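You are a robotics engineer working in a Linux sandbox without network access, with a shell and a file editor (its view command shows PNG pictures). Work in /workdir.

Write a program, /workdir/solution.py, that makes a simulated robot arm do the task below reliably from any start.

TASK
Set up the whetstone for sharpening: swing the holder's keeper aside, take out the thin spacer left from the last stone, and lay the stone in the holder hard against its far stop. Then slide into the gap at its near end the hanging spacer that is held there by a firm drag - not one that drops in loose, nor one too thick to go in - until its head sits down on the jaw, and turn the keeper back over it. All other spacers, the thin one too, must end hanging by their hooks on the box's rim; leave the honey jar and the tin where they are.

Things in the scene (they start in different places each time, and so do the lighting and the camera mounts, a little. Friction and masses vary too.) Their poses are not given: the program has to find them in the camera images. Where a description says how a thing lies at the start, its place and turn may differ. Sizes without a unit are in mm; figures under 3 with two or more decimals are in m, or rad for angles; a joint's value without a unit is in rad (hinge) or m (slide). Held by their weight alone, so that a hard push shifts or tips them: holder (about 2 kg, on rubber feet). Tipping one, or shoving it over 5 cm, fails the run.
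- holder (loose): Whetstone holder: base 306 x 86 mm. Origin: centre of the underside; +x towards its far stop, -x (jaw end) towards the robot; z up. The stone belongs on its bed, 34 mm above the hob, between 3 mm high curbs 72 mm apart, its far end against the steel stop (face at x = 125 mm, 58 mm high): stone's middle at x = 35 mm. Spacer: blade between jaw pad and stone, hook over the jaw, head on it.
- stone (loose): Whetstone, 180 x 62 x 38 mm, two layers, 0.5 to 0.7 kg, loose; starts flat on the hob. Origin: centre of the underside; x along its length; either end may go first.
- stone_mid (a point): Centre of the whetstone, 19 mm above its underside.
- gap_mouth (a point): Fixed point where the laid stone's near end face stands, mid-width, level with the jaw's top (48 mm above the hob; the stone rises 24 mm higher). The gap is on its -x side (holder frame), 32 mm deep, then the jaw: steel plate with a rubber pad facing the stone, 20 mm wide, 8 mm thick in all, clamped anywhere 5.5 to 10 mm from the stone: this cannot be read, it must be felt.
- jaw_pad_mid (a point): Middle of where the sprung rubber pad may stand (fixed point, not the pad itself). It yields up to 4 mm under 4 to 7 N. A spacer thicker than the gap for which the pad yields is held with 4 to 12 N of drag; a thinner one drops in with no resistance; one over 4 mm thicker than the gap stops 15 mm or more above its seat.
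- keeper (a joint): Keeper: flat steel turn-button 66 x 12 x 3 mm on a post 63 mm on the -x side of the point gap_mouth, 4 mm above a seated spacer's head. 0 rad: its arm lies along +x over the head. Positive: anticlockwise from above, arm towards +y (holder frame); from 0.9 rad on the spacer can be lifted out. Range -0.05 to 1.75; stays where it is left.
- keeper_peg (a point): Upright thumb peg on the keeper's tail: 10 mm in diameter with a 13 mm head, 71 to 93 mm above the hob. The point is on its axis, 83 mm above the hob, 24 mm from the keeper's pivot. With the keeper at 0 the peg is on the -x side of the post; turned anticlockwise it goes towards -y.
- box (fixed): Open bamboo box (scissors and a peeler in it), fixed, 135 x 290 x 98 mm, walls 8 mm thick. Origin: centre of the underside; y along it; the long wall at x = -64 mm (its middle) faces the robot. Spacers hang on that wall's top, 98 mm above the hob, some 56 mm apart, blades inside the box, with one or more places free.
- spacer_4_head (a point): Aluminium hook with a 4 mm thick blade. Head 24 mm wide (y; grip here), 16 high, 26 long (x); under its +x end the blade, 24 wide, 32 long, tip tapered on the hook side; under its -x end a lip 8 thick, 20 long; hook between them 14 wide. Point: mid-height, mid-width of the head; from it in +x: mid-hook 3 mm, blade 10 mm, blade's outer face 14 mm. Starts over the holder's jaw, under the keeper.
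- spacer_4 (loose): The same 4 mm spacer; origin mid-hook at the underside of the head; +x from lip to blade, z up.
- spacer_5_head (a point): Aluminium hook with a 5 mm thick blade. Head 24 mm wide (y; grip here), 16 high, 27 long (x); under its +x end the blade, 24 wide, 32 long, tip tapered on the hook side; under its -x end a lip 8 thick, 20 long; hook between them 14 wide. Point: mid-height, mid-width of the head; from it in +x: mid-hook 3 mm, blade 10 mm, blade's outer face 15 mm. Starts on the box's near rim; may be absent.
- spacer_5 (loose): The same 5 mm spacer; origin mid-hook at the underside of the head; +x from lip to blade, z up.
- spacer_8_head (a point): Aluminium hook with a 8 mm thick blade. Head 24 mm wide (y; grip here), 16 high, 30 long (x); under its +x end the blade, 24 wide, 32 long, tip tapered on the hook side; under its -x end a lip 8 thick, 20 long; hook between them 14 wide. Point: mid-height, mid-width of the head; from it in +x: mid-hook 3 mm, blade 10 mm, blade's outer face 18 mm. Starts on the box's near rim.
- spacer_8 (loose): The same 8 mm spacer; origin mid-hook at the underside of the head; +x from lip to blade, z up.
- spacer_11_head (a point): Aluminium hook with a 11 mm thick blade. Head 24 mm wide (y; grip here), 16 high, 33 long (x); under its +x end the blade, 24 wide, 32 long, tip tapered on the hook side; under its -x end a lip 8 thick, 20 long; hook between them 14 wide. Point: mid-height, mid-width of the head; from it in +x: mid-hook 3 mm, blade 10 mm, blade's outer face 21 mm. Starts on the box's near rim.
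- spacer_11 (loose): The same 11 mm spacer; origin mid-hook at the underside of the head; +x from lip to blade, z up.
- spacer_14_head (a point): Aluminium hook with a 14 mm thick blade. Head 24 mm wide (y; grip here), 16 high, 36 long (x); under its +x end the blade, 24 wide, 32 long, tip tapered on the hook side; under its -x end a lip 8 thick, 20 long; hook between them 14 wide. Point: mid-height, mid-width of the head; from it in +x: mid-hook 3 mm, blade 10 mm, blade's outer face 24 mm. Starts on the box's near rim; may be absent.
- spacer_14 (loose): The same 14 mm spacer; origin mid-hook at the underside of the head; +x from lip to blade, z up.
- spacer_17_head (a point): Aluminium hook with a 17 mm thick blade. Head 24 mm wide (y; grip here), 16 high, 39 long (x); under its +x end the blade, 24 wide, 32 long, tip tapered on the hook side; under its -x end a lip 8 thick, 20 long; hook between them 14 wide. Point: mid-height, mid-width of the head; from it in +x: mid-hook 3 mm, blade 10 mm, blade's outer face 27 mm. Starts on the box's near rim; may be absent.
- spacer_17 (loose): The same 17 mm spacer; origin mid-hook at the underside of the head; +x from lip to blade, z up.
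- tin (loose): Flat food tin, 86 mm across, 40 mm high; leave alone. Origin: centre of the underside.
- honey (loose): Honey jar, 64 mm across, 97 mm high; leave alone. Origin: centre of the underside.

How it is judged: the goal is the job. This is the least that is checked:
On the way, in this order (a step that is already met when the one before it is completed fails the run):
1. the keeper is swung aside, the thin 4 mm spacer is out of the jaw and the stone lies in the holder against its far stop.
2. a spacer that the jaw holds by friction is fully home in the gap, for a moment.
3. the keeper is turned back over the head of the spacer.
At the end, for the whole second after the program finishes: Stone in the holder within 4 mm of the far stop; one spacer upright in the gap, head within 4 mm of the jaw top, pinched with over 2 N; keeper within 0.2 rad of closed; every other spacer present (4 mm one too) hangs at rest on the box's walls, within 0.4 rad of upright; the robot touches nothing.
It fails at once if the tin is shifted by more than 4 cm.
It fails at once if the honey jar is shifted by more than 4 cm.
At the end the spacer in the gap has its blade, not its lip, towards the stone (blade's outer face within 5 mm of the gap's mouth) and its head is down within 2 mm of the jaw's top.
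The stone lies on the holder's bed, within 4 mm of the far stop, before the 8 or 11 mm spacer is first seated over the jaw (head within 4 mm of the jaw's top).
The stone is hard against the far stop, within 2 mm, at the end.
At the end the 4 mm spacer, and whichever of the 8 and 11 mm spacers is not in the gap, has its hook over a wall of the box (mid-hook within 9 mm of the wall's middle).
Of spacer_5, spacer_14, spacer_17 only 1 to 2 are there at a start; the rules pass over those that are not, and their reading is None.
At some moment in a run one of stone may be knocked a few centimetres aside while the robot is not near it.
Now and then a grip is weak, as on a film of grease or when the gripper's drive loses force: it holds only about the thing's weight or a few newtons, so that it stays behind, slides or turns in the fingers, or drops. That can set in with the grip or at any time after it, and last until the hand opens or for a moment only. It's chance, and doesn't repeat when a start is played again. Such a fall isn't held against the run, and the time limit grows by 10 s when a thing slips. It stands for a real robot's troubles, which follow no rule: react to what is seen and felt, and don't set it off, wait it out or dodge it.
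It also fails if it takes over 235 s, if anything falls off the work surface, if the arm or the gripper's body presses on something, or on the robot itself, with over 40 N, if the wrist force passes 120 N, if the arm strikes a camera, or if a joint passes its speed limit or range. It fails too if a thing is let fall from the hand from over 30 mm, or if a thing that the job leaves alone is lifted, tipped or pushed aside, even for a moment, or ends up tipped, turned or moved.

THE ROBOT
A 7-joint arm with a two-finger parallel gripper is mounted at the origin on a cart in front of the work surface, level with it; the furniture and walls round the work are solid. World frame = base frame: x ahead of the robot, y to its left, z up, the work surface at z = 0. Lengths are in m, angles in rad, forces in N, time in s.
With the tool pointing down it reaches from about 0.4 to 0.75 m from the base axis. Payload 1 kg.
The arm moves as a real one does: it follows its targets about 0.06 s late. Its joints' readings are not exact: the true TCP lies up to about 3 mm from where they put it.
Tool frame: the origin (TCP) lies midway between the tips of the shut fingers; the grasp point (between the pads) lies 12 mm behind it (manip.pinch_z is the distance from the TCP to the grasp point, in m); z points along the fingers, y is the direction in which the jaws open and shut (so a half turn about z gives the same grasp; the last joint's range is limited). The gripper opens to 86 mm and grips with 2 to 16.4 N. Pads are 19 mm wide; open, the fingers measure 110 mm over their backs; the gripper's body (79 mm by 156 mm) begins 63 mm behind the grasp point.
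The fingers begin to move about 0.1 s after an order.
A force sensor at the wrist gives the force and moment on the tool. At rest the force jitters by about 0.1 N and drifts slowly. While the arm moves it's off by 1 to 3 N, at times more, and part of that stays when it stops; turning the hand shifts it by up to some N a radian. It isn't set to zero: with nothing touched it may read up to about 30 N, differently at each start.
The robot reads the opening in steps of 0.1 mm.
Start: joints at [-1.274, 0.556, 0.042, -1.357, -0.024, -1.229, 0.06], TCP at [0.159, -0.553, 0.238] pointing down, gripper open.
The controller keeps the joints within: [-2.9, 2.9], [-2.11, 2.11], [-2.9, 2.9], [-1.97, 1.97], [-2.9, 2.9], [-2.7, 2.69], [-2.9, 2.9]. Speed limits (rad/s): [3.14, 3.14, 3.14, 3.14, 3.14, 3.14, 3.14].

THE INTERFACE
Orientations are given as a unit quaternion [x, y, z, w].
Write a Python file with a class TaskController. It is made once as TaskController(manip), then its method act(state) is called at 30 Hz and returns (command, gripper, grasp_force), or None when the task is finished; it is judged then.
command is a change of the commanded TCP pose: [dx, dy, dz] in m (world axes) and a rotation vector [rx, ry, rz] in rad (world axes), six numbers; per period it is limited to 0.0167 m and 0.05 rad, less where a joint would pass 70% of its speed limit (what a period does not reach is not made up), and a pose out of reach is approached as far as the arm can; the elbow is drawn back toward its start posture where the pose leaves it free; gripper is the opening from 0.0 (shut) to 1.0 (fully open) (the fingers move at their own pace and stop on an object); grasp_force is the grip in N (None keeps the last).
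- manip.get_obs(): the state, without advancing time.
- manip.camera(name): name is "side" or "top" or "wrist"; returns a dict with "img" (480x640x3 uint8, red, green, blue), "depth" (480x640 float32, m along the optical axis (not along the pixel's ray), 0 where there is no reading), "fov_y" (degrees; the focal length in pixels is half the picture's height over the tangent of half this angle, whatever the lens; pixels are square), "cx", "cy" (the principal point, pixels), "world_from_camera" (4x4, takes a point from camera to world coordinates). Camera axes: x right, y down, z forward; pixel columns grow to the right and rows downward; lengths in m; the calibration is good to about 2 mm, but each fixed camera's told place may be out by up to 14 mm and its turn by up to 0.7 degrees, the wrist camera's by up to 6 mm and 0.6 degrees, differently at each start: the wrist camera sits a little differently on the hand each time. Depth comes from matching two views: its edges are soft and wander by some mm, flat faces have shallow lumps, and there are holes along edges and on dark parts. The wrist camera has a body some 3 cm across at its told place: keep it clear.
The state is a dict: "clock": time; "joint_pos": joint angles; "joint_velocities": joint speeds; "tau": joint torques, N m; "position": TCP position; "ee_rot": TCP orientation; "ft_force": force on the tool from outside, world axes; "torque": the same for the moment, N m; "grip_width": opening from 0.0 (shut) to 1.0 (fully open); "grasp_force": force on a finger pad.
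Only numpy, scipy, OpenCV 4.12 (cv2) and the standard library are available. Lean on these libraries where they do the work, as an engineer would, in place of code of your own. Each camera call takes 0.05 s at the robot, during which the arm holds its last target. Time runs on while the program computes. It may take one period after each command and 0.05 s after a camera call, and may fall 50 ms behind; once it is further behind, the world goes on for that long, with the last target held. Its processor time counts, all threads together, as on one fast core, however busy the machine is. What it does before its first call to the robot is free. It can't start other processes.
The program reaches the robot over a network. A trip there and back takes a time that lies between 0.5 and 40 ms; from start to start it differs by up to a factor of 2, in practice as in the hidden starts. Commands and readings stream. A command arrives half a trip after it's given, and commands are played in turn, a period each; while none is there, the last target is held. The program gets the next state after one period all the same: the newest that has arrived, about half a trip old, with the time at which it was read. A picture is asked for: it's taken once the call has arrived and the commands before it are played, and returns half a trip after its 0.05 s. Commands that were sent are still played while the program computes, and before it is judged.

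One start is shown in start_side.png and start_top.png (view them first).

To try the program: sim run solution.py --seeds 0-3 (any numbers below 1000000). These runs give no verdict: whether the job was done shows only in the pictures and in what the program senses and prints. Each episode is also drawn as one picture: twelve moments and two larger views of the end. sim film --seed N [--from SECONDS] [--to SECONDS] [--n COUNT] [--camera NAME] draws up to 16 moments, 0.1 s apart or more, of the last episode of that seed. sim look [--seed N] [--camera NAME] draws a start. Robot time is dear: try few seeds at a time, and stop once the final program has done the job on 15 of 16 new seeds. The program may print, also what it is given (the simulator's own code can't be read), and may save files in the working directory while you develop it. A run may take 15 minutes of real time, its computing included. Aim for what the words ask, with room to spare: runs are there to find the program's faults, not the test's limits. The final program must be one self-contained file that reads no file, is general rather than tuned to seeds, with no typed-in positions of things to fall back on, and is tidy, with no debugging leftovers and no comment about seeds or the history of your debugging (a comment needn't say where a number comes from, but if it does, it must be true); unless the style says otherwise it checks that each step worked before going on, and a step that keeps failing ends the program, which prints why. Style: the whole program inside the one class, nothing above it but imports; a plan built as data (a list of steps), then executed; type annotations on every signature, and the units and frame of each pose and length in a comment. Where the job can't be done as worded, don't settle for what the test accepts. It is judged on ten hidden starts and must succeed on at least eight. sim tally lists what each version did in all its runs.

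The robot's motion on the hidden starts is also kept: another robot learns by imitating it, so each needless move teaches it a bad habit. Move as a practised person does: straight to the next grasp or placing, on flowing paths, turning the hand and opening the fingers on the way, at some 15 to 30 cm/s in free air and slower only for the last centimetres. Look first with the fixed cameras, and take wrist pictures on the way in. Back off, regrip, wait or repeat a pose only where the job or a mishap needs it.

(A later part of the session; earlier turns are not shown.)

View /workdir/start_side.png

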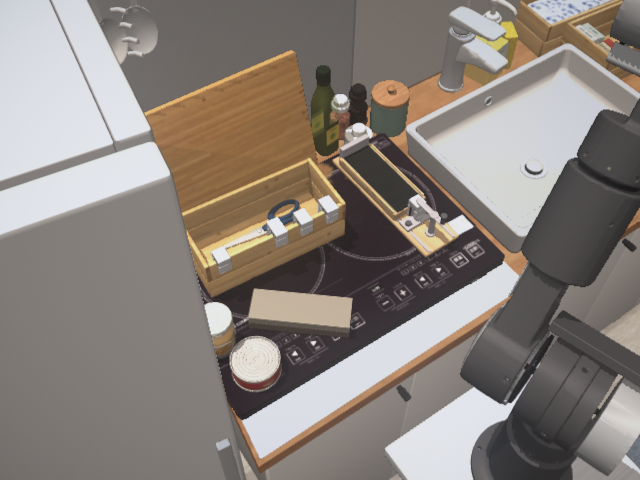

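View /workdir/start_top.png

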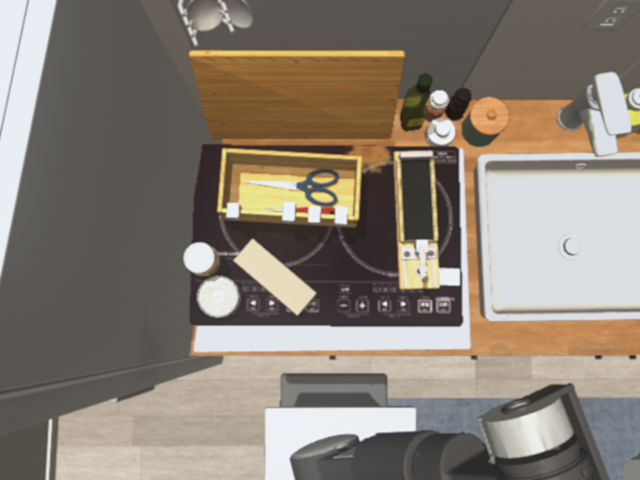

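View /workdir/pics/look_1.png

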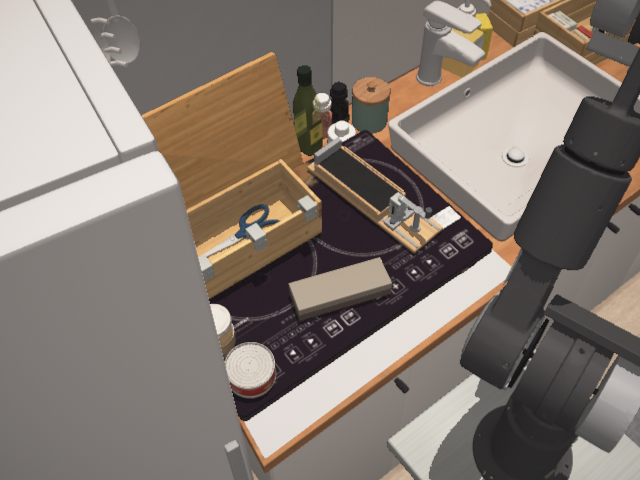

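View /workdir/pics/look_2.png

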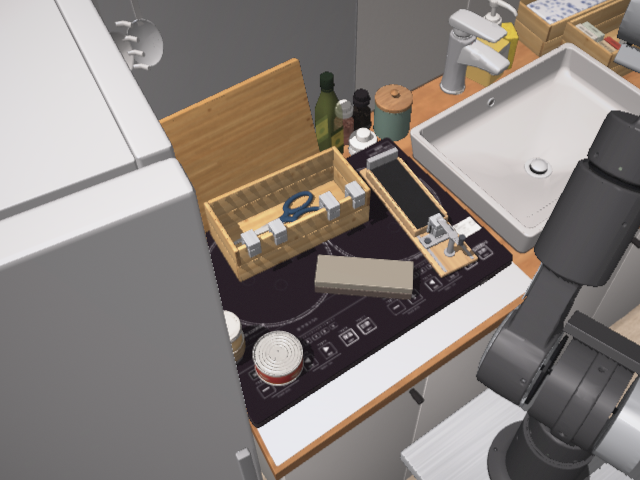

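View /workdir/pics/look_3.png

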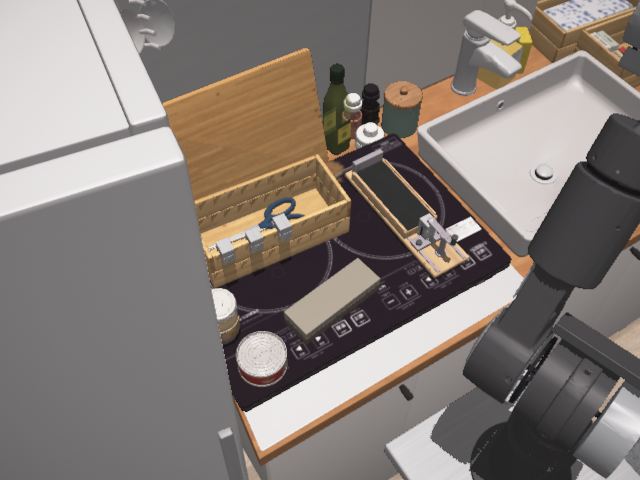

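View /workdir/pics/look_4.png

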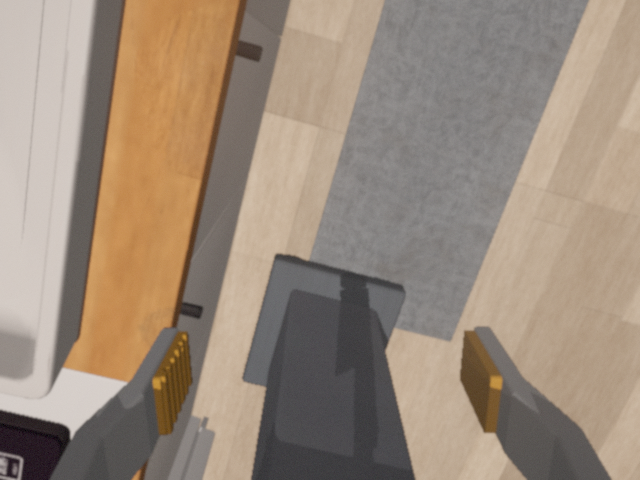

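```bash
cd /workdir; mkdir -p d; cat > probe0.py <<'E'
import numpy as np, pickle, time, os
class TaskController:
    def __init__(s, manip):
        s.m=manip
    def act(s, st):
        d={n:s.m.camera(n) for n in ("top","side","wrist")}
        d['st']=st
        n=len([f for f in os.listdir('/workdir/d') if f.startswith('p0_')])
        pickle.dump(d,open(f'/workdir/d/p0_{n}_{os.getpid()}.pkl','wb'))
        print(st, s.m.pinch_z, [a for a in dir(s.m) if not a.startswith('_')])
        for k in ("top","side","wrist"):
            print(k,{a:b for a,b in d[k].items() if a not in('img','depth')})
        return None
E
time sim run probe0.py --seeds 0-3; ls d pics
```

```text
seed 0: ran (1.51 s)
  peaks (forces smoothed over 0.04 s; joint_speed as a share of its limit): {'wrist_N': 0.15, 'joint_speed': 0.0}
  printed:
    {'clock': 0.0, 'joint_pos': array([-1.27449596,  0.55586971,  0.04354374, -1.36547925, -0.02160492,
           -1.2293137 ,  0.06030753]), 'joint_velocities': array([-0.00605771, -0.00128675, -0.0035566 , -0.00074219, -0.00230045,
            0.00131352,  0.0004921 ]), 'tau': array([ -0.13941627, -40.03866135,  -1.72857256,   9.0312788 ,
            -0.64279516,  -0.07679059,   0.0652668 ]), 'position': array([ 0.15886132, -0.54886621,  0.23545894]), 'ee_rot': array([ 0.79897532, -0.60134713, -0.00282524, -0.00347643]), 'ft_force': array([ 3.19684294,  5.9577205 , -9.9672774 ]), 'torque': array([ 0.19979798, -0.01548464,  0.05259213]), 'grasp_force': 0.0, 'grip_width': 0.9998480243161093} 0.0115 ['MotionError', 'camera', 'get_obs', 'pinch_z']
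    top {'fov_y': 41.4499689609171, 'cx': 324.07494481264195, 'cy': 243.59748072129594, 'world_from_camera': array([[-0.00306823, -0.98808121,  0.15390293,  0.32178924],
           [-0.99999416,  0.00280025, -0.00195797,  0.06062265],
           [ 0.00150367, -0.15390804, -0.98808403,  1.39112226],
           [ 0.        ,  0.        ,  0.        ,  1.        ]])}
    side {'fov_y': 36.53327221929413, 'cx': 322.2893157487022, 'cy': 234.81872298900004, 'world_from_camera': array([[-0.59375427, -0.63661909,  0.49210975, -0.15533471],
           [-0.80458571,  0.47724288, -0.35338514,  0.50030904],
           [-0.00988415, -0.60576841, -0.79557962,  1.13185729],
           [ 0.        ,  0.        ,  0.        ,  1.        ]])}
    wrist {'fov_y': 49.8563713567161, 'cx': 320.3217321246672, 'cy': 236.79306192777878, 'world_from_camera': array([[-0.96087348, -0.26298815, -0.08694476,  0.18896335],
           [-0.27697905,  0.90980723,  0.3090848 , -0.62899274],
           [-0.00218267,  0.32107326, -0.94705185,  0.37951039],
           [ 0.        ,  0.        ,  0.        ,  1.        ]])}
seed 1: ran (1.51 s)
  peaks (forces smoothed over 0.04 s; joint_speed as a share of its limit): {'wrist_N': 0.15, 'joint_speed': 0.0}
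  printed:
    {'clock': 0.0, 'joint_pos': array([-1.2744921 ,  0.55587325,  0.04353835, -1.3654831 , -0.02160383,
           -1.22930348,  0.06029989]), 'joint_velocities': array([-0.00587102, -0.00081262, -0.00112086,  0.00036226, -0.00214019,
            0.00034445,  0.00085786]), 'tau': array([ -0.12993188, -39.96808849,  -1.69464561,   9.11528792,
            -0.57992974,  -0.04968566,   0.06416182]), 'position': array([ 0.15886147, -0.54886708,  0.23545588]), 'ee_rot': array([ 0.79897731, -0.60134449, -0.00282454, -0.00347502]), 'ft_force': array([ 0.83564711, -5.81272035, -2.57378713]), 'torque': array([ 0.01693611, -0.01452414,  0.0182603 ]), 'grasp_force': 0.0, 'grip_width': 0.9998480243161093} 0.0115 ['MotionError', 'camera', 'get_obs', 'pinch_z']
    top {'fov_y': 41.4499689609171, 'cx': 324.07494481264195, 'cy': 243.59748072129594, 'world_from_camera': array([[-1.88689245e-02, -9.91296860e-01,  1.30286221e-01,
             3.11671259e-01],
           [-9.99821344e-01,  1.88533448e-02, -1.35311267e-03,
             5.29519281e-02],
           [-1.11499471e-03, -1.30288477e-01, -9.91475501e-01,
             1.38028655e+00],
           [ 0.00000000e+00,  0.00000000e+00,  0.00000000e+00,
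             1.00000000e+00]])}
    side {'fov_y': 36.53327221929413, 'cx': 322.2893157487022, 'cy': 234.81872298900004, 'world_from_camera': array([[-0.61226527, -0.63523726,  0.47074926, -0.13752922],
           [-0.7906513 ,  0.49291191, -0.36319191,  0.50446904],
           [-0.00132488, -0.59456831, -0.80404401,  1.15602126],
           [ 0.        ,  0.        ,  0.        ,  1.        ]])}
    wrist {'fov_y': 49.8563713567161, 'cx': 320.3217321246672, 'cy': 236.79306192777878, 'world_from_camera': array([[-0.96087348, -0.26298815, -0.08694476,  0.18896413],
           [-0.27697905,  0.90980723,  0.3090848 , -0.6289932 ],
           [-0.00218267,  0.32107326, -0.94705185,  0.37951818],
           [ 0.        ,  0.        ,  0.        ,  1.        ]])}
seed 2: ran (1.52 s)
  peaks (forces smoothed over 0.04 s; joint_speed as a share of its limit): {'wrist_N': 0.15, 'joint_speed': 0.0}
  printed:
    {'clock': 0.0, 'joint_pos': array([-1.2744869 ,  0.55587338,  0.04354084, -1.36547961, -0.02160803,
           -1.22930038,  0.06030246]), 'joint_velocities': array([-0.0039852 , -0.00030325, -0.00173419, -0.00167292, -0.00229779,
           -0.00030697,  0.00046322]), 'tau': array([-1.40689429e-01, -4.00328664e+01, -1.80012235e+00,  9.03050902e+00,
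           -6.23460972e-01, -7.20009065e-02, -1.10689213e-02]), 'position': array([ 0.15886525, -0.54886888,  0.23545698]), 'ee_rot': array([ 0.79897916, -0.60134207, -0.00282258, -0.00347209]), 'ft_force': array([-0.24068806, -2.10561621, -8.58905665]), 'torque': array([ 0.04143482, -0.12588073,  0.02809029]), 'grasp_force': 0.0, 'grip_width': 0.9998480243161093} 0.0115 ['MotionError', 'camera', 'get_obs', 'pinch_z']
    top {'fov_y': 41.4499689609171, 'cx': 324.07494481264195, 'cy': 243.59748072129594, 'world_from_camera': array([[-0.03038808, -0.98764339,  0.15374358,  0.30495632],
           [-0.99949377,  0.03147501,  0.00464014,  0.04160152],
           [-0.00942189, -0.15352475, -0.98809988,  1.41809352],
           [ 0.        ,  0.        ,  0.        ,  1.        ]])}
    side {'fov_y': 36.53327221929413, 'cx': 322.2893157487022, 'cy': 234.81872298900004, 'world_from_camera': array([[-0.5758773 , -0.64384996,  0.50380806, -0.13023694],
           [-0.81720917,  0.47077761, -0.33247198,  0.50434478],
           [-0.02311948, -0.60317963, -0.79727023,  1.15252328],
           [ 0.        ,  0.        ,  0.        ,  1.        ]])}
    wrist {'fov_y': 49.8563713567161, 'cx': 320.3217321246672, 'cy': 236.79306192777878, 'world_from_camera': array([[-0.96087348, -0.26298815, -0.08694476,  0.18896584],
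           [-0.27697905,  0.90980723,  0.3090848 , -0.6289835 ],
           [-0.00218267,  0.32107326, -0.94705185,  0.37952613],
           [ 0.        ,  0.        ,  0.        ,  1.        ]])}
seed 3: ran (1.5 s)
  peaks (forces smoothed over 0.04 s; joint_speed as a share of its limit): {'wrist_N': 0.15, 'joint_speed': 0.0}
  printed:
    {'clock': 0.0, 'joint_pos': array([-1.27449064,  0.55587269,  0.04353698, -1.36548005, -0.02159863,
           -1.22930552,  0.06030368]), 'joint_velocities': array([-4.65160596e-03, -5.12794103e-05, -2.75122372e-03, -1.37567412e-03,
           -2.91631355e-03, -1.40141341e-03,  2.96728591e-04]), 'tau': array([-6.90395646e-02, -4.00027293e+01, -1.76327703e+00,  8.96605814e+00,
           -6.25295738e-01, -3.10386385e-02,  7.88906810e-02]), 'position': array([ 0.15886316, -0.54886703,  0.23545706]), 'ee_rot': array([ 0.79897571, -0.60134662, -0.00282277, -0.00347631]), 'ft_force': array([2.85252872, 0.08213036, 0.44921187]), 'torque': array([-0.00540054, -0.04062143,  0.017538  ]), 'grasp_force': 0.0, 'grip_width': 0.9998480243161093} 0.0115 ['MotionError', 'camera', 'get_obs', 'pinch_z']
    top {'fov_y': 41.4499689609171, 'cx': 324.07494481264195, 'cy': 243.59748072129594, 'world_from_camera': array([[-1.20864350e-02, -9.90454580e-01,  1.37308566e-01,
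             3.19275752e-01],
           [-9.99926955e-01,  1.19646265e-02, -1.71244260e-03,
             4.16734314e-02],
           [ 5.32509141e-05, -1.37319233e-01, -9.90526842e-01,
             1.41132275e+00],
           [ 0.00000000e+00,  0.00000000e+00,  0.00000000e+00,
             1.00000000e+00]])}
    side {'fov_y': 36.53327221929413, 'cx': 322.2893157487022, 'cy': 234.81872298900004, 'world_from_camera': array([[-0.53498247, -0.67949722,  0.50207298, -0.15589934],
           [-0.84451091,  0.41293199, -0.34101098,  0.50546022],
           [ 0.02439401, -0.60644101, -0.7947542 ,  1.15061693],
           [ 0.        ,  0.        ,  0.        ,  1.        ]])}
    wrist {'fov_y': 49.8563713567161, 'cx': 320.3217321246672, 'cy': 236.79306192777878, 'world_from_camera': array([[-0.96087252, -0.26299239, -0.0869425 ,  0.18896707],
           [-0.27698235,  0.90980755,  0.3090809 , -0.62899144],
           [-0.00218498,  0.32106888, -0.94705332,  0.37951444],
           [ 0.        ,  0.        ,  0.        ,  1.        ]])}
4 run
d:
p0_0_941.pkl
p0_1_939.pkl
p0_2_942.pkl
p0_3_940.pkl

pics:
look_1.png
look_2.png
look_3.png
look_4.png

real	0m10.971s
user	0m0.032s
sys	0m0.008s
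```

```bash
cd /workdir; cat > u.py <<'E'
import numpy as np, cv2, pickle, glob
from scipy.spatial.transform import Rotation as R
np.set_printoptions(precision=4,suppress=True,linewidth=170)
def cloud(c):
    f=240/np.tan(np.radians(c['fov_y'])/2)
    v,u=np.mgrid[:480,:640]
    z=c['depth']
    P=np.stack([(u-c['cx'])/f*z,(v-c['cy'])/f*z,z],-1)
    T=c['world_from_camera']
    W=P@T[:3,:3].T+T[:3,3]
    W[z<=0]=np.nan
    return W
def col(z,a,b):
    im=cv2.applyColorMap(np.clip((np.nan_to_num(z)-a)/(b-a)*255,0,255).astype(np.uint8),cv2.COLORMAP_TURBO)
    im[np.isnan(z)]=0
    return im
E
cat > v0.py <<'E'
from u import *
rows=[]
for f in sorted(glob.glob('d/p0_*'))[:2]:
    d=pickle.load(open(f,'rb'))
    c=d['top'];W=cloud(c)
    a=np.hstack([c['img'][120:360,170:500,::-1],col(W[120:360,170:500,2],-.02,.13)])
    rows.append(cv2.resize(a,None,fx=2.4,fy=2.4,interpolation=cv2.INTER_NEAREST))
    for p in [(200,150),(200,320),(460,320),(460,150),(350,270)]: print(W[p[1],p[0]])
    st=d['st'];T=np.eye(4);T[:3,:3]=R.from_quat(st['ee_rot']).as_matrix();T[:3,3]=st['position']
    print(T,np.linalg.inv(T)@d['wrist']['world_from_camera'])
cv2.imwrite('o.png',np.vstack(rows))
rows=[]
for f in sorted(glob.glob('d/p0_*'))[:2]:
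    d=pickle.load(open(f,'rb'))
    c=d['side'];W=cloud(c)
    a=np.hstack([c['img'][120:400,170:500,::-1],col(W[120:400,170:500,2],-.02,.13)])
    rows.append(cv2.resize(a,None,fx=2.4,fy=2.4,interpolation=cv2.INTER_NEAREST))
cv2.imwrite('o2.png',np.vstack(rows))
E
python3 v0.py
```

View /workdir/o.png

View /workdir/o2.png

```text
[0.7009 0.2982 0.1158]
[nan nan nan]
[ 0.3408 -0.2573  0.008 ]
[ 0.7403 -0.2847 -0.043 ]
[ 0.4533 -0.0173  0.0145]
[[ 0.2767 -0.9609 -0.0003  0.1589]
 [-0.9609 -0.2767  0.0089 -0.5489]
 [-0.0087 -0.0022 -1.      0.2355]
 [ 0.      0.      0.      1.    ]] [[ 0.0003 -0.9498 -0.3128  0.0841]
 [ 1.      0.0002  0.0001 -0.0071]
 [ 0.     -0.3128  0.9498 -0.1448]
 [ 0.      0.      0.      1.    ]]
[0.7288 0.3129 0.0809]
[nan nan nan]
[ 0.3446 -0.2472  0.0024]
[ 0.748  -0.2823 -0.0448]
[ 0.4587 -0.0066  0.0451]
[[ 0.2768 -0.9609 -0.0003  0.1589]
 [-0.9609 -0.2768  0.0089 -0.5489]
 [-0.0087 -0.0022 -1.      0.2355]
 [ 0.      0.      0.      1.    ]] [[ 0.0002 -0.9498 -0.3128  0.0841]
 [ 1.      0.0002  0.     -0.0071]
 [ 0.     -0.3128  0.9498 -0.1448]
 [ 0.      0.      0.      1.    ]]
```

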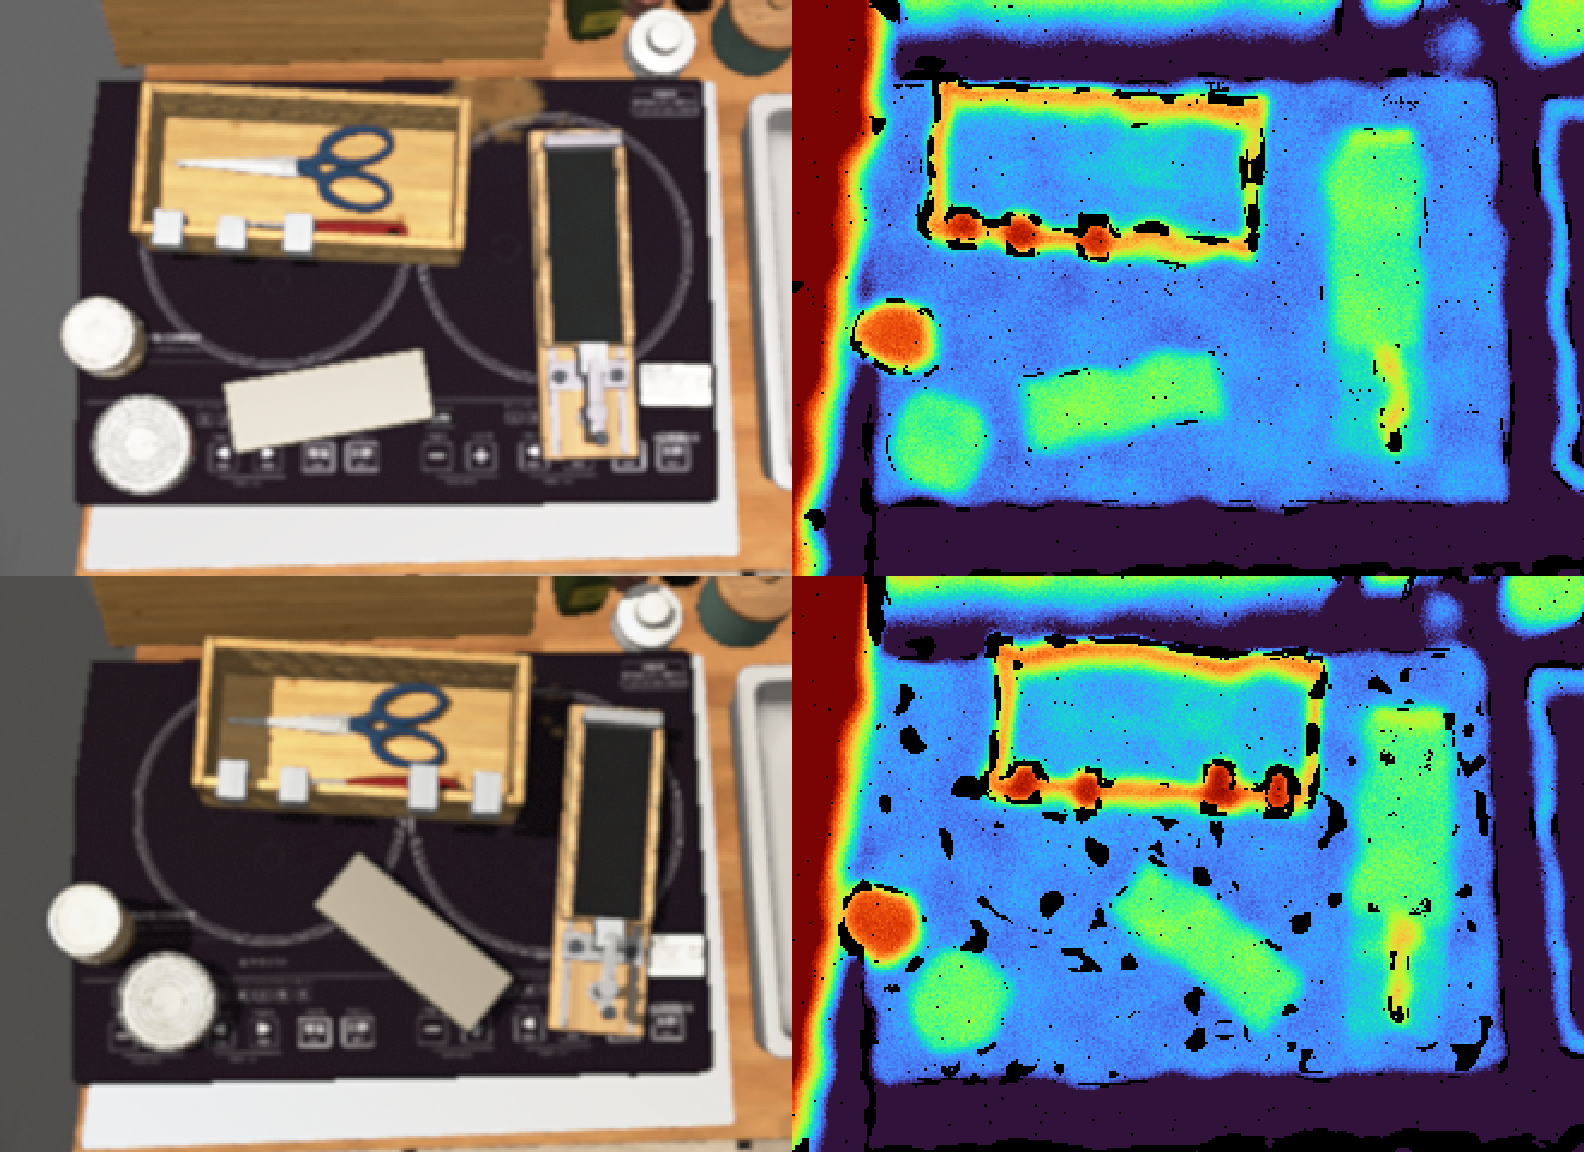

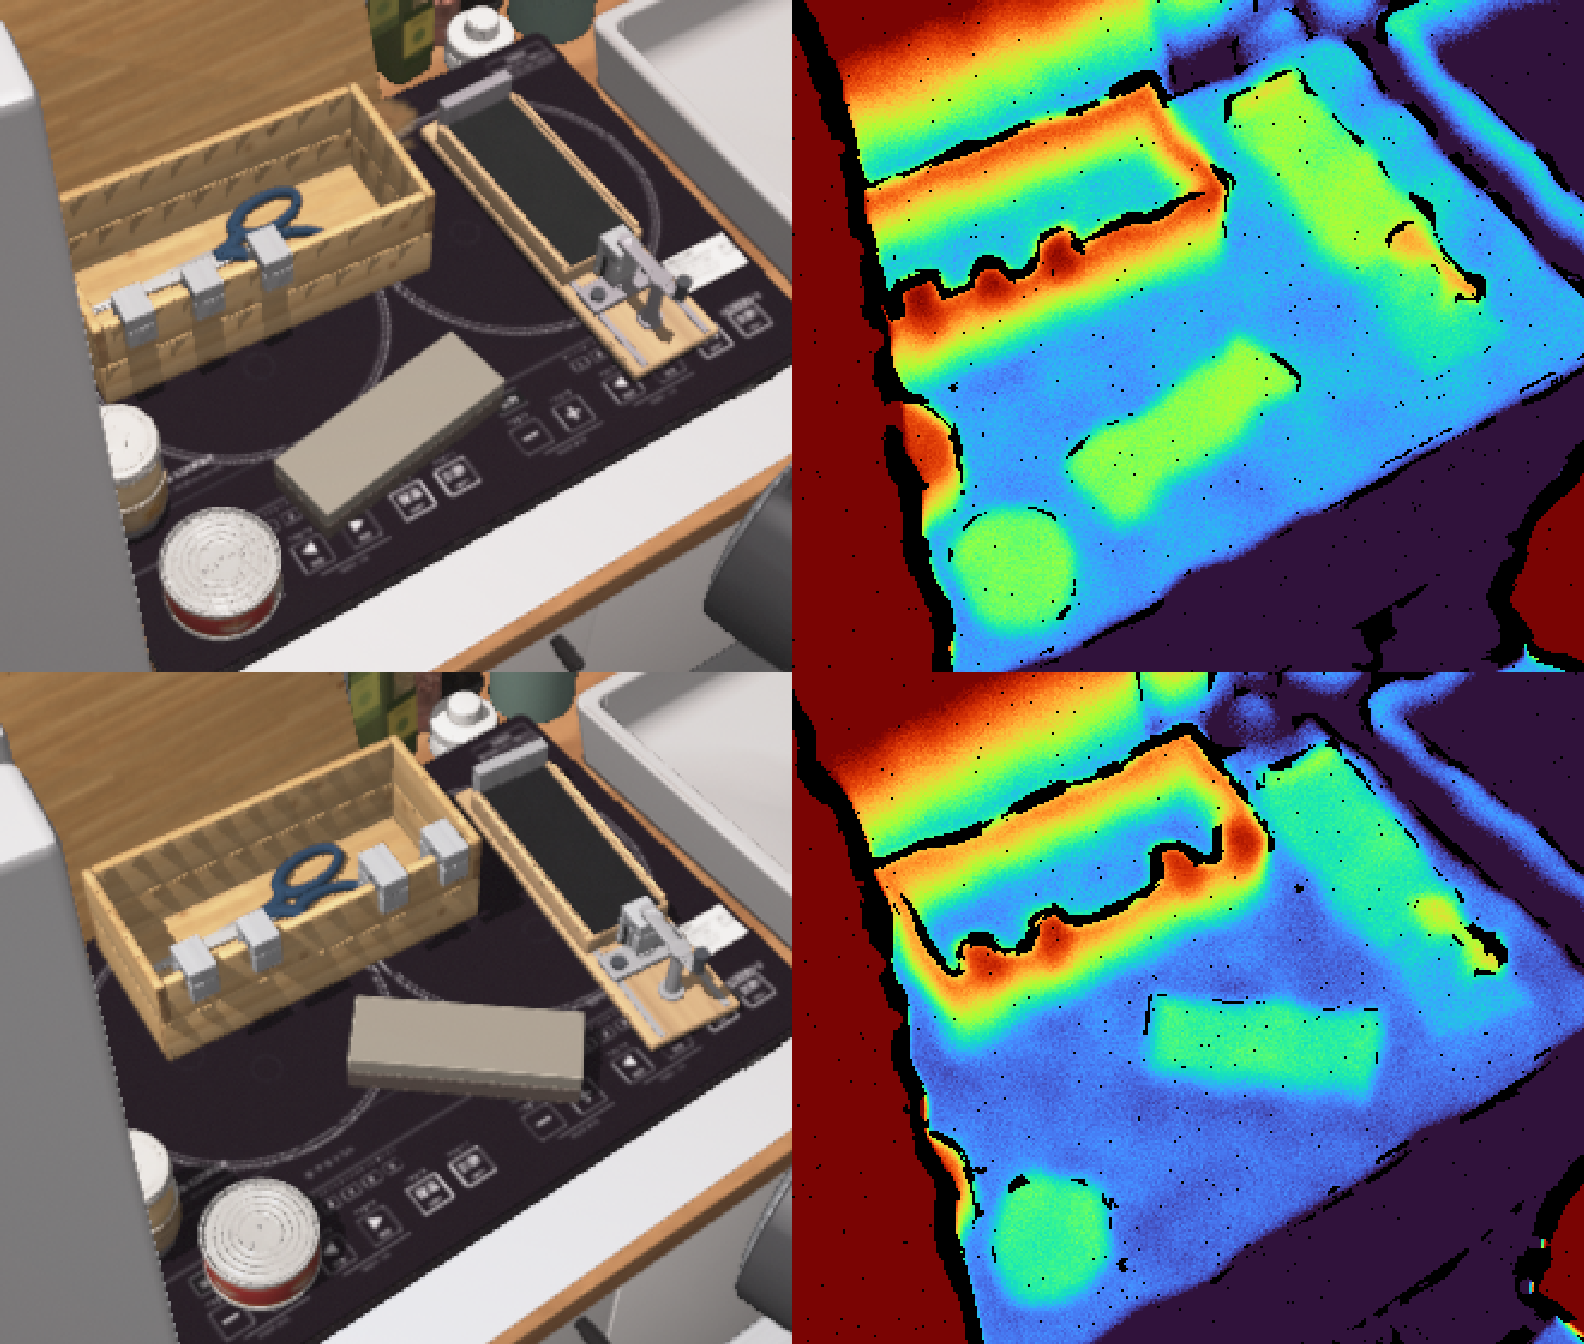

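```bash
cd /workdir; sim run probe0.py --seeds 4-15 >/dev/null; cat > v0.py <<'E'
from u import *
ims=[]
for f in sorted(glob.glob('d/p0_*')):
    d=pickle.load(open(f,'rb'))
    c=d['top'];W=cloud(c)
    ims.append(cv2.resize(c['img'][110:350,160:480,::-1],None,fx=1.25,fy=1.25))
    m=(W[...,2]>.15)&(W[...,2]<.6)&(W[...,0]>.4)&(W[...,0]<.65)&(W[...,1]>0.1)
    m2=(W[...,2]>.15)&(W[...,1]<.2)&(W[...,1]>-.05)&(W[...,0]>.5)
    print(np.percentile(W[m][:,1],[2,50]),np.percentile(W[m2][:,[0,2]],[1,50,99],axis=0).ravel())
cv2.imwrite('o.png',np.vstack([np.hstack(ims[i:i+4]) for i in range(0,16,4)]))
ims=[pickle.load(open(f,'rb'))['wrist']['img'][290:480,100:560,::-1] for f in sorted(glob.glob('d/p0_*'))]
cv2.imwrite('o2.png',np.vstack([np.hstack(ims[i:i+3]) for i in range(0,15,3)]))
E
python3 v0.py
```

View /workdir/o.png

View /workdir/o2.png

```text
[0.309  0.3264] [0.8238 0.1531 0.8555 0.2954 0.8641 0.4325]
[0.3197 0.3365] [0.826  0.1526 0.8563 0.3018 0.8642 0.4341]
[0.3153 0.3324] [0.8078 0.1529 0.8419 0.309  0.8487 0.4482]
[0.324  0.3403] [0.8206 0.1535 0.8538 0.302  0.8617 0.4467]
[0.3244 0.344 ] [0.8315 0.1528 0.8655 0.2698 0.8738 0.4168]
[0.3297 0.348 ] [0.8189 0.1531 0.8516 0.3095 0.8593 0.4549]
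[0.3218 0.3394] [0.8235 0.1529 0.8557 0.286  0.8645 0.4216]
[0.319  0.3369] [0.8346 0.1532 0.8662 0.293  0.8755 0.4419]
[0.3296 0.3477] [0.8165 0.1527 0.8469 0.2656 0.8537 0.3955]
[0.3156 0.3345] [0.8309 0.1531 0.8623 0.3012 0.8709 0.4426]
[0.3126 0.328 ] [0.8163 0.1531 0.8494 0.2909 0.8575 0.4333]
[0.316 0.335] [0.8316 0.1526 0.8579 0.3048 0.866  0.4387]
[0.3146 0.3361] [0.8144 0.1532 0.8454 0.3122 0.8526 0.454 ]
[0.3168 0.3351] [0.8259 0.1524 0.8567 0.2713 0.865  0.4041]
[0.3085 0.3285] [0.8223 0.1531 0.8544 0.305  0.8621 0.4519]
[0.3245 0.3457] [0.8431 0.1531 0.8724 0.2973 0.8797 0.4298]
```

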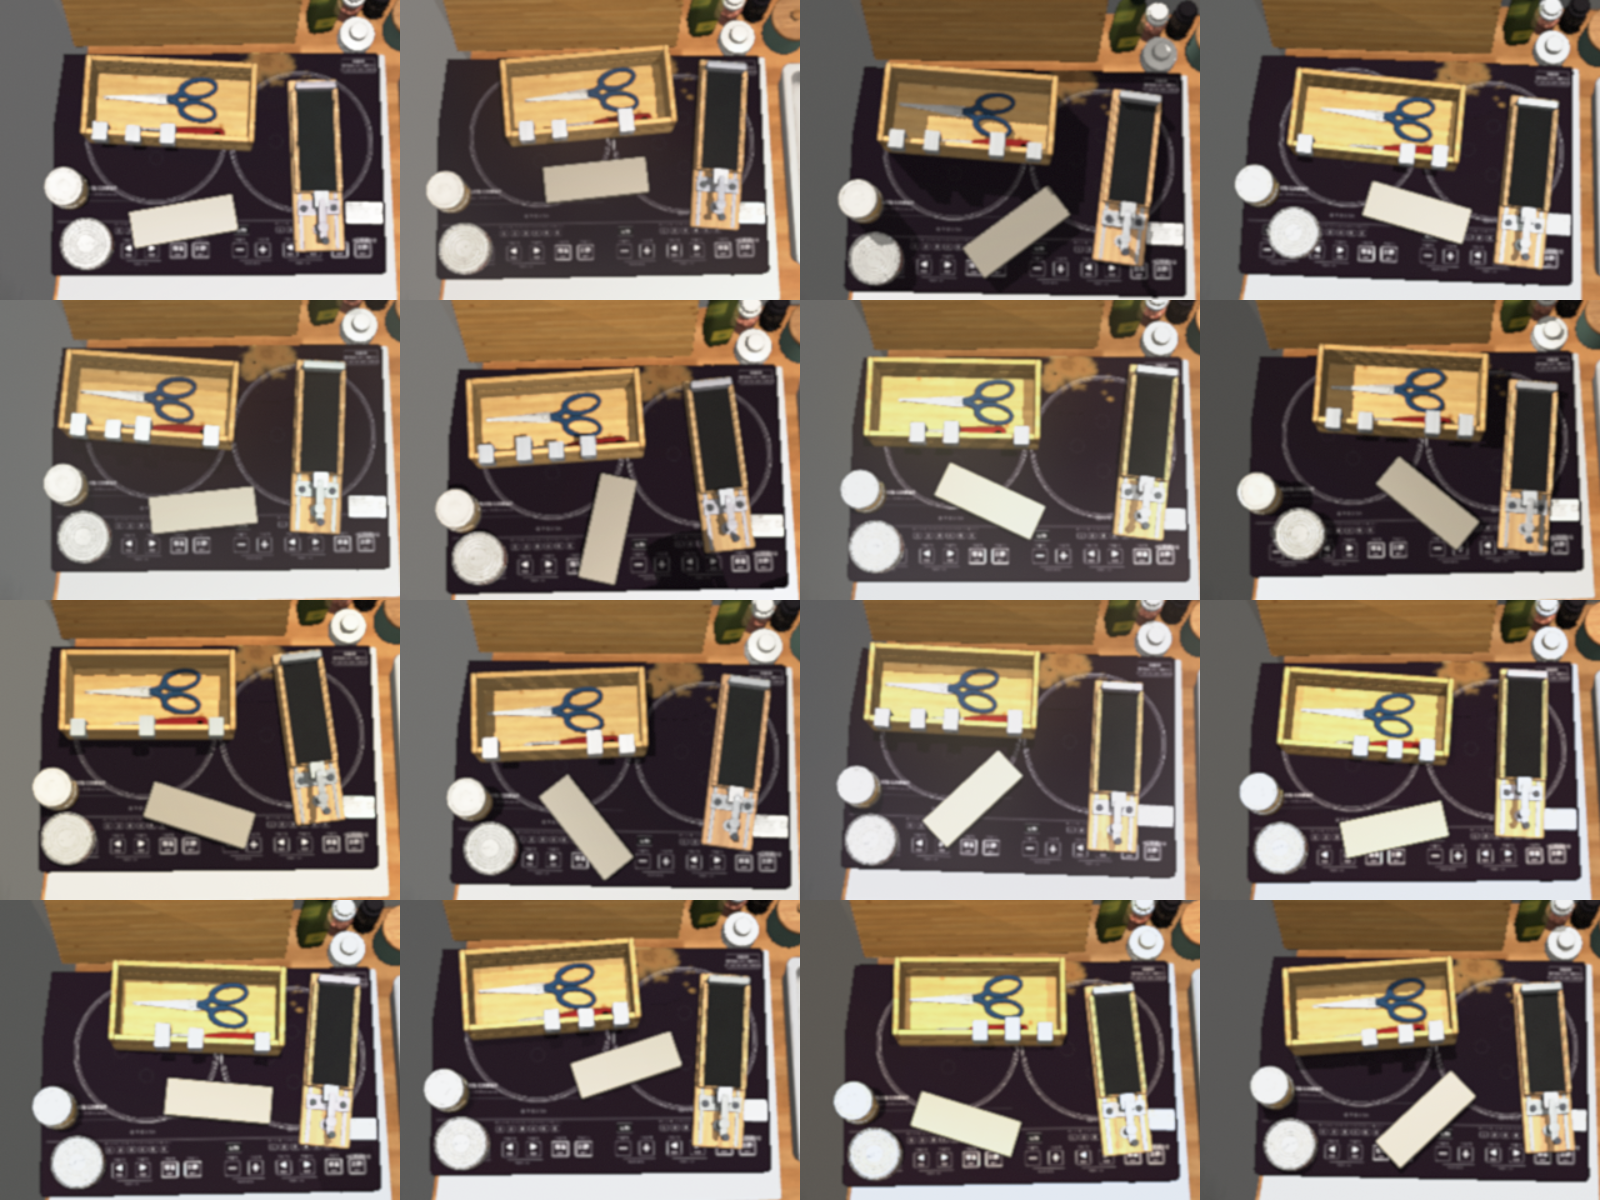

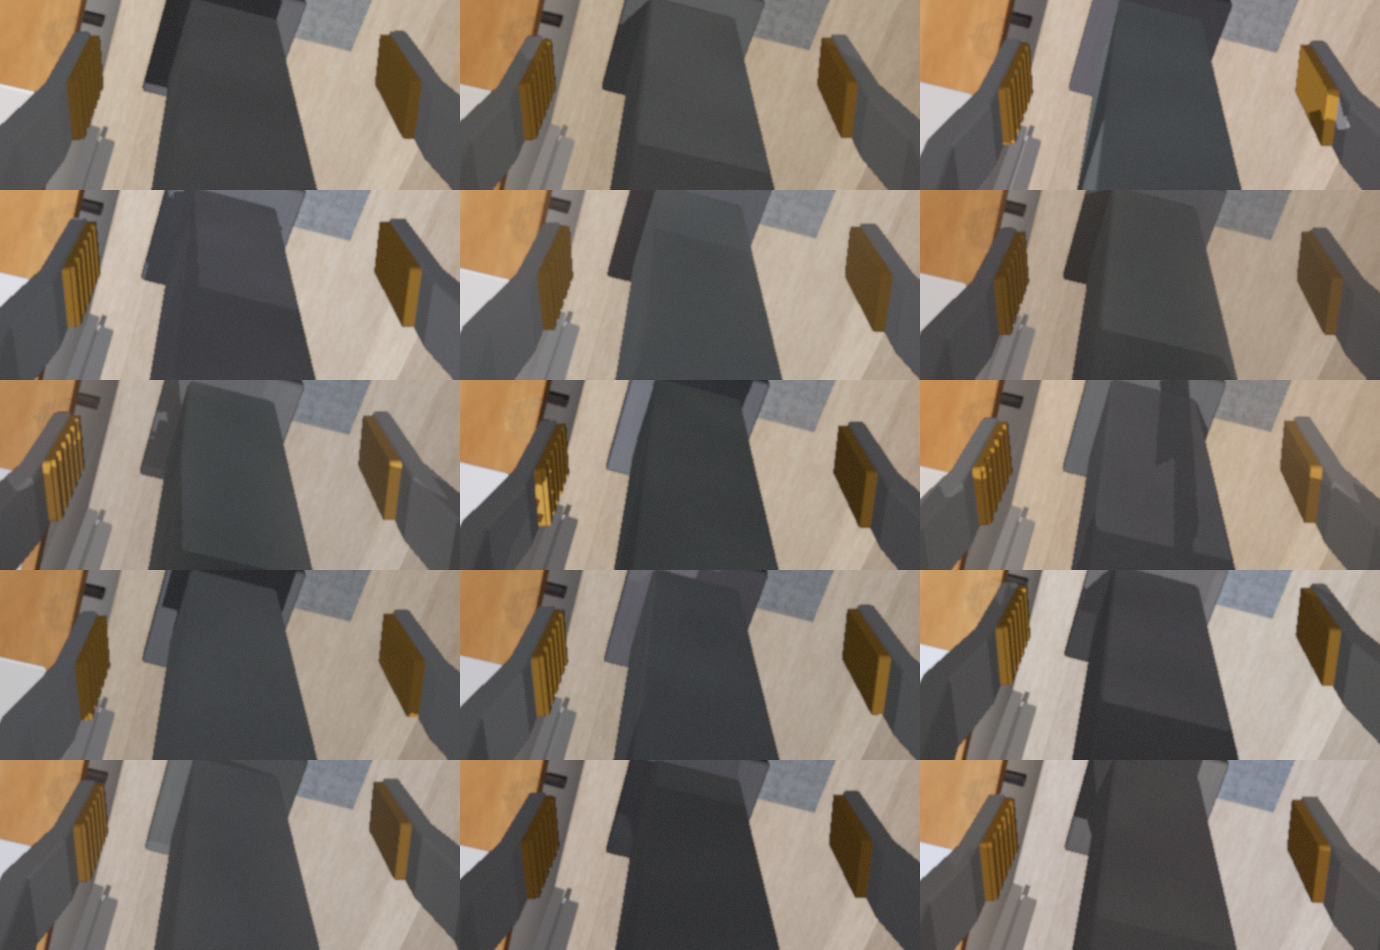

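```bash
cd /workdir; cat > coarse.py <<'E'
import numpy as np, cv2
from scipy.spatial.transform import Rotation as R
CELL=.004; X0,Y0,NX,NY=.28,-.40,136,180
def cloud(c,step=1):
    f=240/np.tan(np.radians(c['fov_y'])/2)
    v,u=np.mgrid[:480:step,:640:step]
    z=c['depth'][::step,::step]
    P=np.stack([(u-c['cx'])/f*z,(v-c['cy'])/f*z,z],-1)[z>0]
    T=c['world_from_camera']
    return P@T[:3,:3].T+T[:3,3]
def level(c):
    P=cloud(c,4)
    P=P[(P[:,0]>.35)&(P[:,0]<.75)&(abs(P[:,1])<.3)]
    h,e=np.histogram(P[:,2],np.arange(-.025,.026,.005))
    k=np.array([0,0,e[h.argmax()]+.0025]);A=np.c_[P[:,:2],np.ones(len(P))]
    for tol in(.012,.008,.005,.005):
        m=abs(A@k-P[:,2])<tol;k=np.linalg.lstsq(A[m],P[m,2],rcond=None)[0]
    T=c['world_from_camera'].copy()
    T[:3,:3]=R.from_rotvec([-k[1],k[0],0]).as_matrix()@T[:3,:3]
    T[2,3]-=k@[T[0,3],T[1,3],1]
    return dict(c,world_from_camera=T),k
def hmap(c):
    P=cloud(c)
    i=np.floor((P[:,0]-X0)/CELL).astype(int);j=np.floor((P[:,1]-Y0)/CELL).astype(int)
    m=(i>=0)&(i<NX)&(j>=0)&(j<NY)
    H=np.full((NX,NY),-1,np.float32);np.maximum.at(H,(i[m],j[m]),P[m,2].astype(np.float32))
    H=np.where(H<-.9,cv2.dilate(H,np.ones((3,3))),H)
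    return np.clip(H,0,.13)
SH={'holder':[(-.165,.165,-.055,.055,0),(-.163,.143,-.043,.043,.016),(-.055,.135,-.04,.04,.035),(-.14,-.058,-.008,.008,.06),(.125,.135,-.035,.035,.05)],
'stone':[(-.104,.104,-.045,.045,0),(-.09,.09,-.031,.031,.038)],
'box':[(-.085,.085,-.16,.16,0),(-.07,.07,-.147,.147,.09),(-.056,.056,-.133,.133,.012)]}
def match(H,name,angs):
    s=SH[name];best=(9,)
    for a in angs:
        c,sn=np.cos(a),np.sin(a)
        nx=int((abs(c)*s[0][1]+abs(sn)*s[0][3])/CELL);ny=int((abs(sn)*s[0][1]+abs(c)*s[0][3])/CELL)
        x,y=np.mgrid[-nx:nx+1,-ny:ny+1]*CELL
        u,v=c*x+sn*y,-sn*x+c*y
        t=np.full(x.shape,-1,np.float32)
        for x0,x1,y0,y1,z in s: t[(u>=x0)&(u<=x1)&(v>=y0)&(v<=y1)]=z
        m=(t>=0).astype(np.float32)
        r=cv2.matchTemplate(H,t,cv2.TM_SQDIFF,mask=m)/m.sum()
        v,_,l,_=cv2.minMaxLoc(r)
        if v<best[0]: best=(v,X0+(l[1]+nx+.5)*CELL,Y0+(l[0]+ny+.5)*CELL,a)
    return np.array(best[1:]),best[0]**.5
def find(c):
    c,k=level(c);H=hmap(c)
    return {n:match(H,n,a) for n,a in(('holder',np.arange(-.5,.51,.05)),('box',np.arange(-.3,.31,.04)),('stone',np.arange(0,np.pi,.08)))},H,k
E
cat > v0.py <<'E'
from u import *
import coarse,time
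ims=[]
for f in sorted(glob.glob('d/p0_*')):
    d=pickle.load(open(f,'rb'))
    t=time.process_time();r,H,k=coarse.find(d['top']);t=time.process_time()-t
    print(*[f"{a} {b:.4f}" for a,b in r.values()],k,round(t,3))
    im=cv2.resize(col(H,0,.13),None,fx=2,fy=2)
    for n,(p,_) in r.items():
        x0,x1,y0,y1,_=coarse.SH[n][1];c,s=np.cos(p[2]),np.sin(p[2])
        q=np.array([[x0,y0],[x1,y0],[x1,y1],[x0,y1]])@np.array([[c,s],[-s,c]])+p[:2]
        cv2.polylines(im,[((q-[coarse.X0,coarse.Y0])/.002)[:,::-1].astype(np.int32)],True,(255,255,255))
    ims.append(im[::-1,::-1])
cv2.imwrite('o.png',np.vstack([np.hstack(ims[i:i+4]) for i in range(0,16,4)]))
E
python3 v0.py
```

View /workdir/o.png

```text
[ 0.514 -0.158  0.05 ] 0.0106 [ 0.614  0.098 -0.06 ] 0.0289 [0.41  0.078 1.76 ] 0.0093 [ 0.0057 -0.0001  0.0047] 1.493
[ 0.542 -0.19  -0.1  ] 0.0100 [0.622 0.046 0.06 ] 0.0308 [0.474 0.038 1.68 ] 0.0103 [ 0.0132  0.006  -0.0137] 1.386
[ 0.53  -0.178 -0.15 ] 0.0108 [ 0.618  0.106 -0.1  ] 0.0319 [0.418 0.018 2.16 ] 0.0094 [-0.003   0.005   0.0009] 1.396
[ 0.506 -0.182 -0.1  ] 0.0104 [ 0.59  0.09 -0.1 ] 0.0329 [0.43  0.018 1.28 ] 0.0099 [ 0.0083  0.0057 -0.0044] 1.37
[ 0.534 -0.154 -0.05 ] 0.0118 [ 0.606  0.134 -0.1  ] 0.0334 [0.414 0.054 1.68 ] 0.0097 [ 0.0184  0.0103 -0.0031] 1.379
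[ 0.526 -0.15   0.1  ] 0.0097 [0.598 0.134 0.06 ] 0.0329 [0.41 0.05 2.88] 0.0109 [0.0119 0.0055 0.0015] 1.402
[ 0.554 -0.214 -0.1  ] 0.0114 [ 0.622  0.122 -0.02 ] 0.0309 [0.45  0.062 1.12 ] 0.0103 [0.0046 0.0167 0.0024] 1.388
[ 0.514 -0.174 -0.1  ] 0.0107 [ 0.638  0.046 -0.06 ] 0.0324 [0.438 0.006 0.88 ] 0.0100 [0.0105 0.0014 0.0027] 1.483
[ 0.534 -0.154  0.15 ] 0.0122 [ 0.598  0.122 -0.02 ] 0.0300 [0.39  0.038 1.28 ] 0.0091 [ 0.0127  0.0155 -0.0126] 1.409
[ 0.542 -0.182 -0.15 ] 0.0103 [0.606 0.126 0.06 ] 0.0303 [0.41  0.082 0.72 ] 0.0089 [ 0.0114  0.0051 -0.0002] 1.405
[ 0.506 -0.162 -0.05 ] 0.0105 [ 0.618  0.126 -0.02 ] 0.0315 [0.434 0.086 2.4  ] 0.0094 [0.0119 0.0001 0.0062] 1.409
[ 0.554 -0.178 -0.05 ] 0.0092 [ 0.61   0.102 -0.1  ] 0.0320 [0.41  0.058 1.76 ] 0.0094 [ 0.0028  0.0032 -0.0163] 1.472
[ 0.534 -0.178 -0.1  ] 0.0101 [ 0.618  0.05  -0.1  ] 0.0320 [0.458 0.022 1.52 ] 0.0098 [ 0.0088 -0.003  -0.012 ] 1.437
[ 0.506 -0.19  -0.05 ] 0.0101 [0.622 0.11  0.06 ] 0.0316 [ 0.49  -0.018  1.84 ] 0.0108 [ 0.0178  0.0028 -0.0113] 1.394
[ 0.514 -0.178  0.1  ] 0.0111 [ 0.63   0.062 -0.06 ] 0.0296 [0.418 0.094 1.28 ] 0.0094 [0.0069 0.0042 0.0044] 1.534
[ 0.522 -0.19   0.1  ] 0.0119 [0.618 0.118 0.06 ] 0.0320 [0.418 0.018 2.4  ] 0.0099 [ 0.016   0.0066 -0.0154] 1.369
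```

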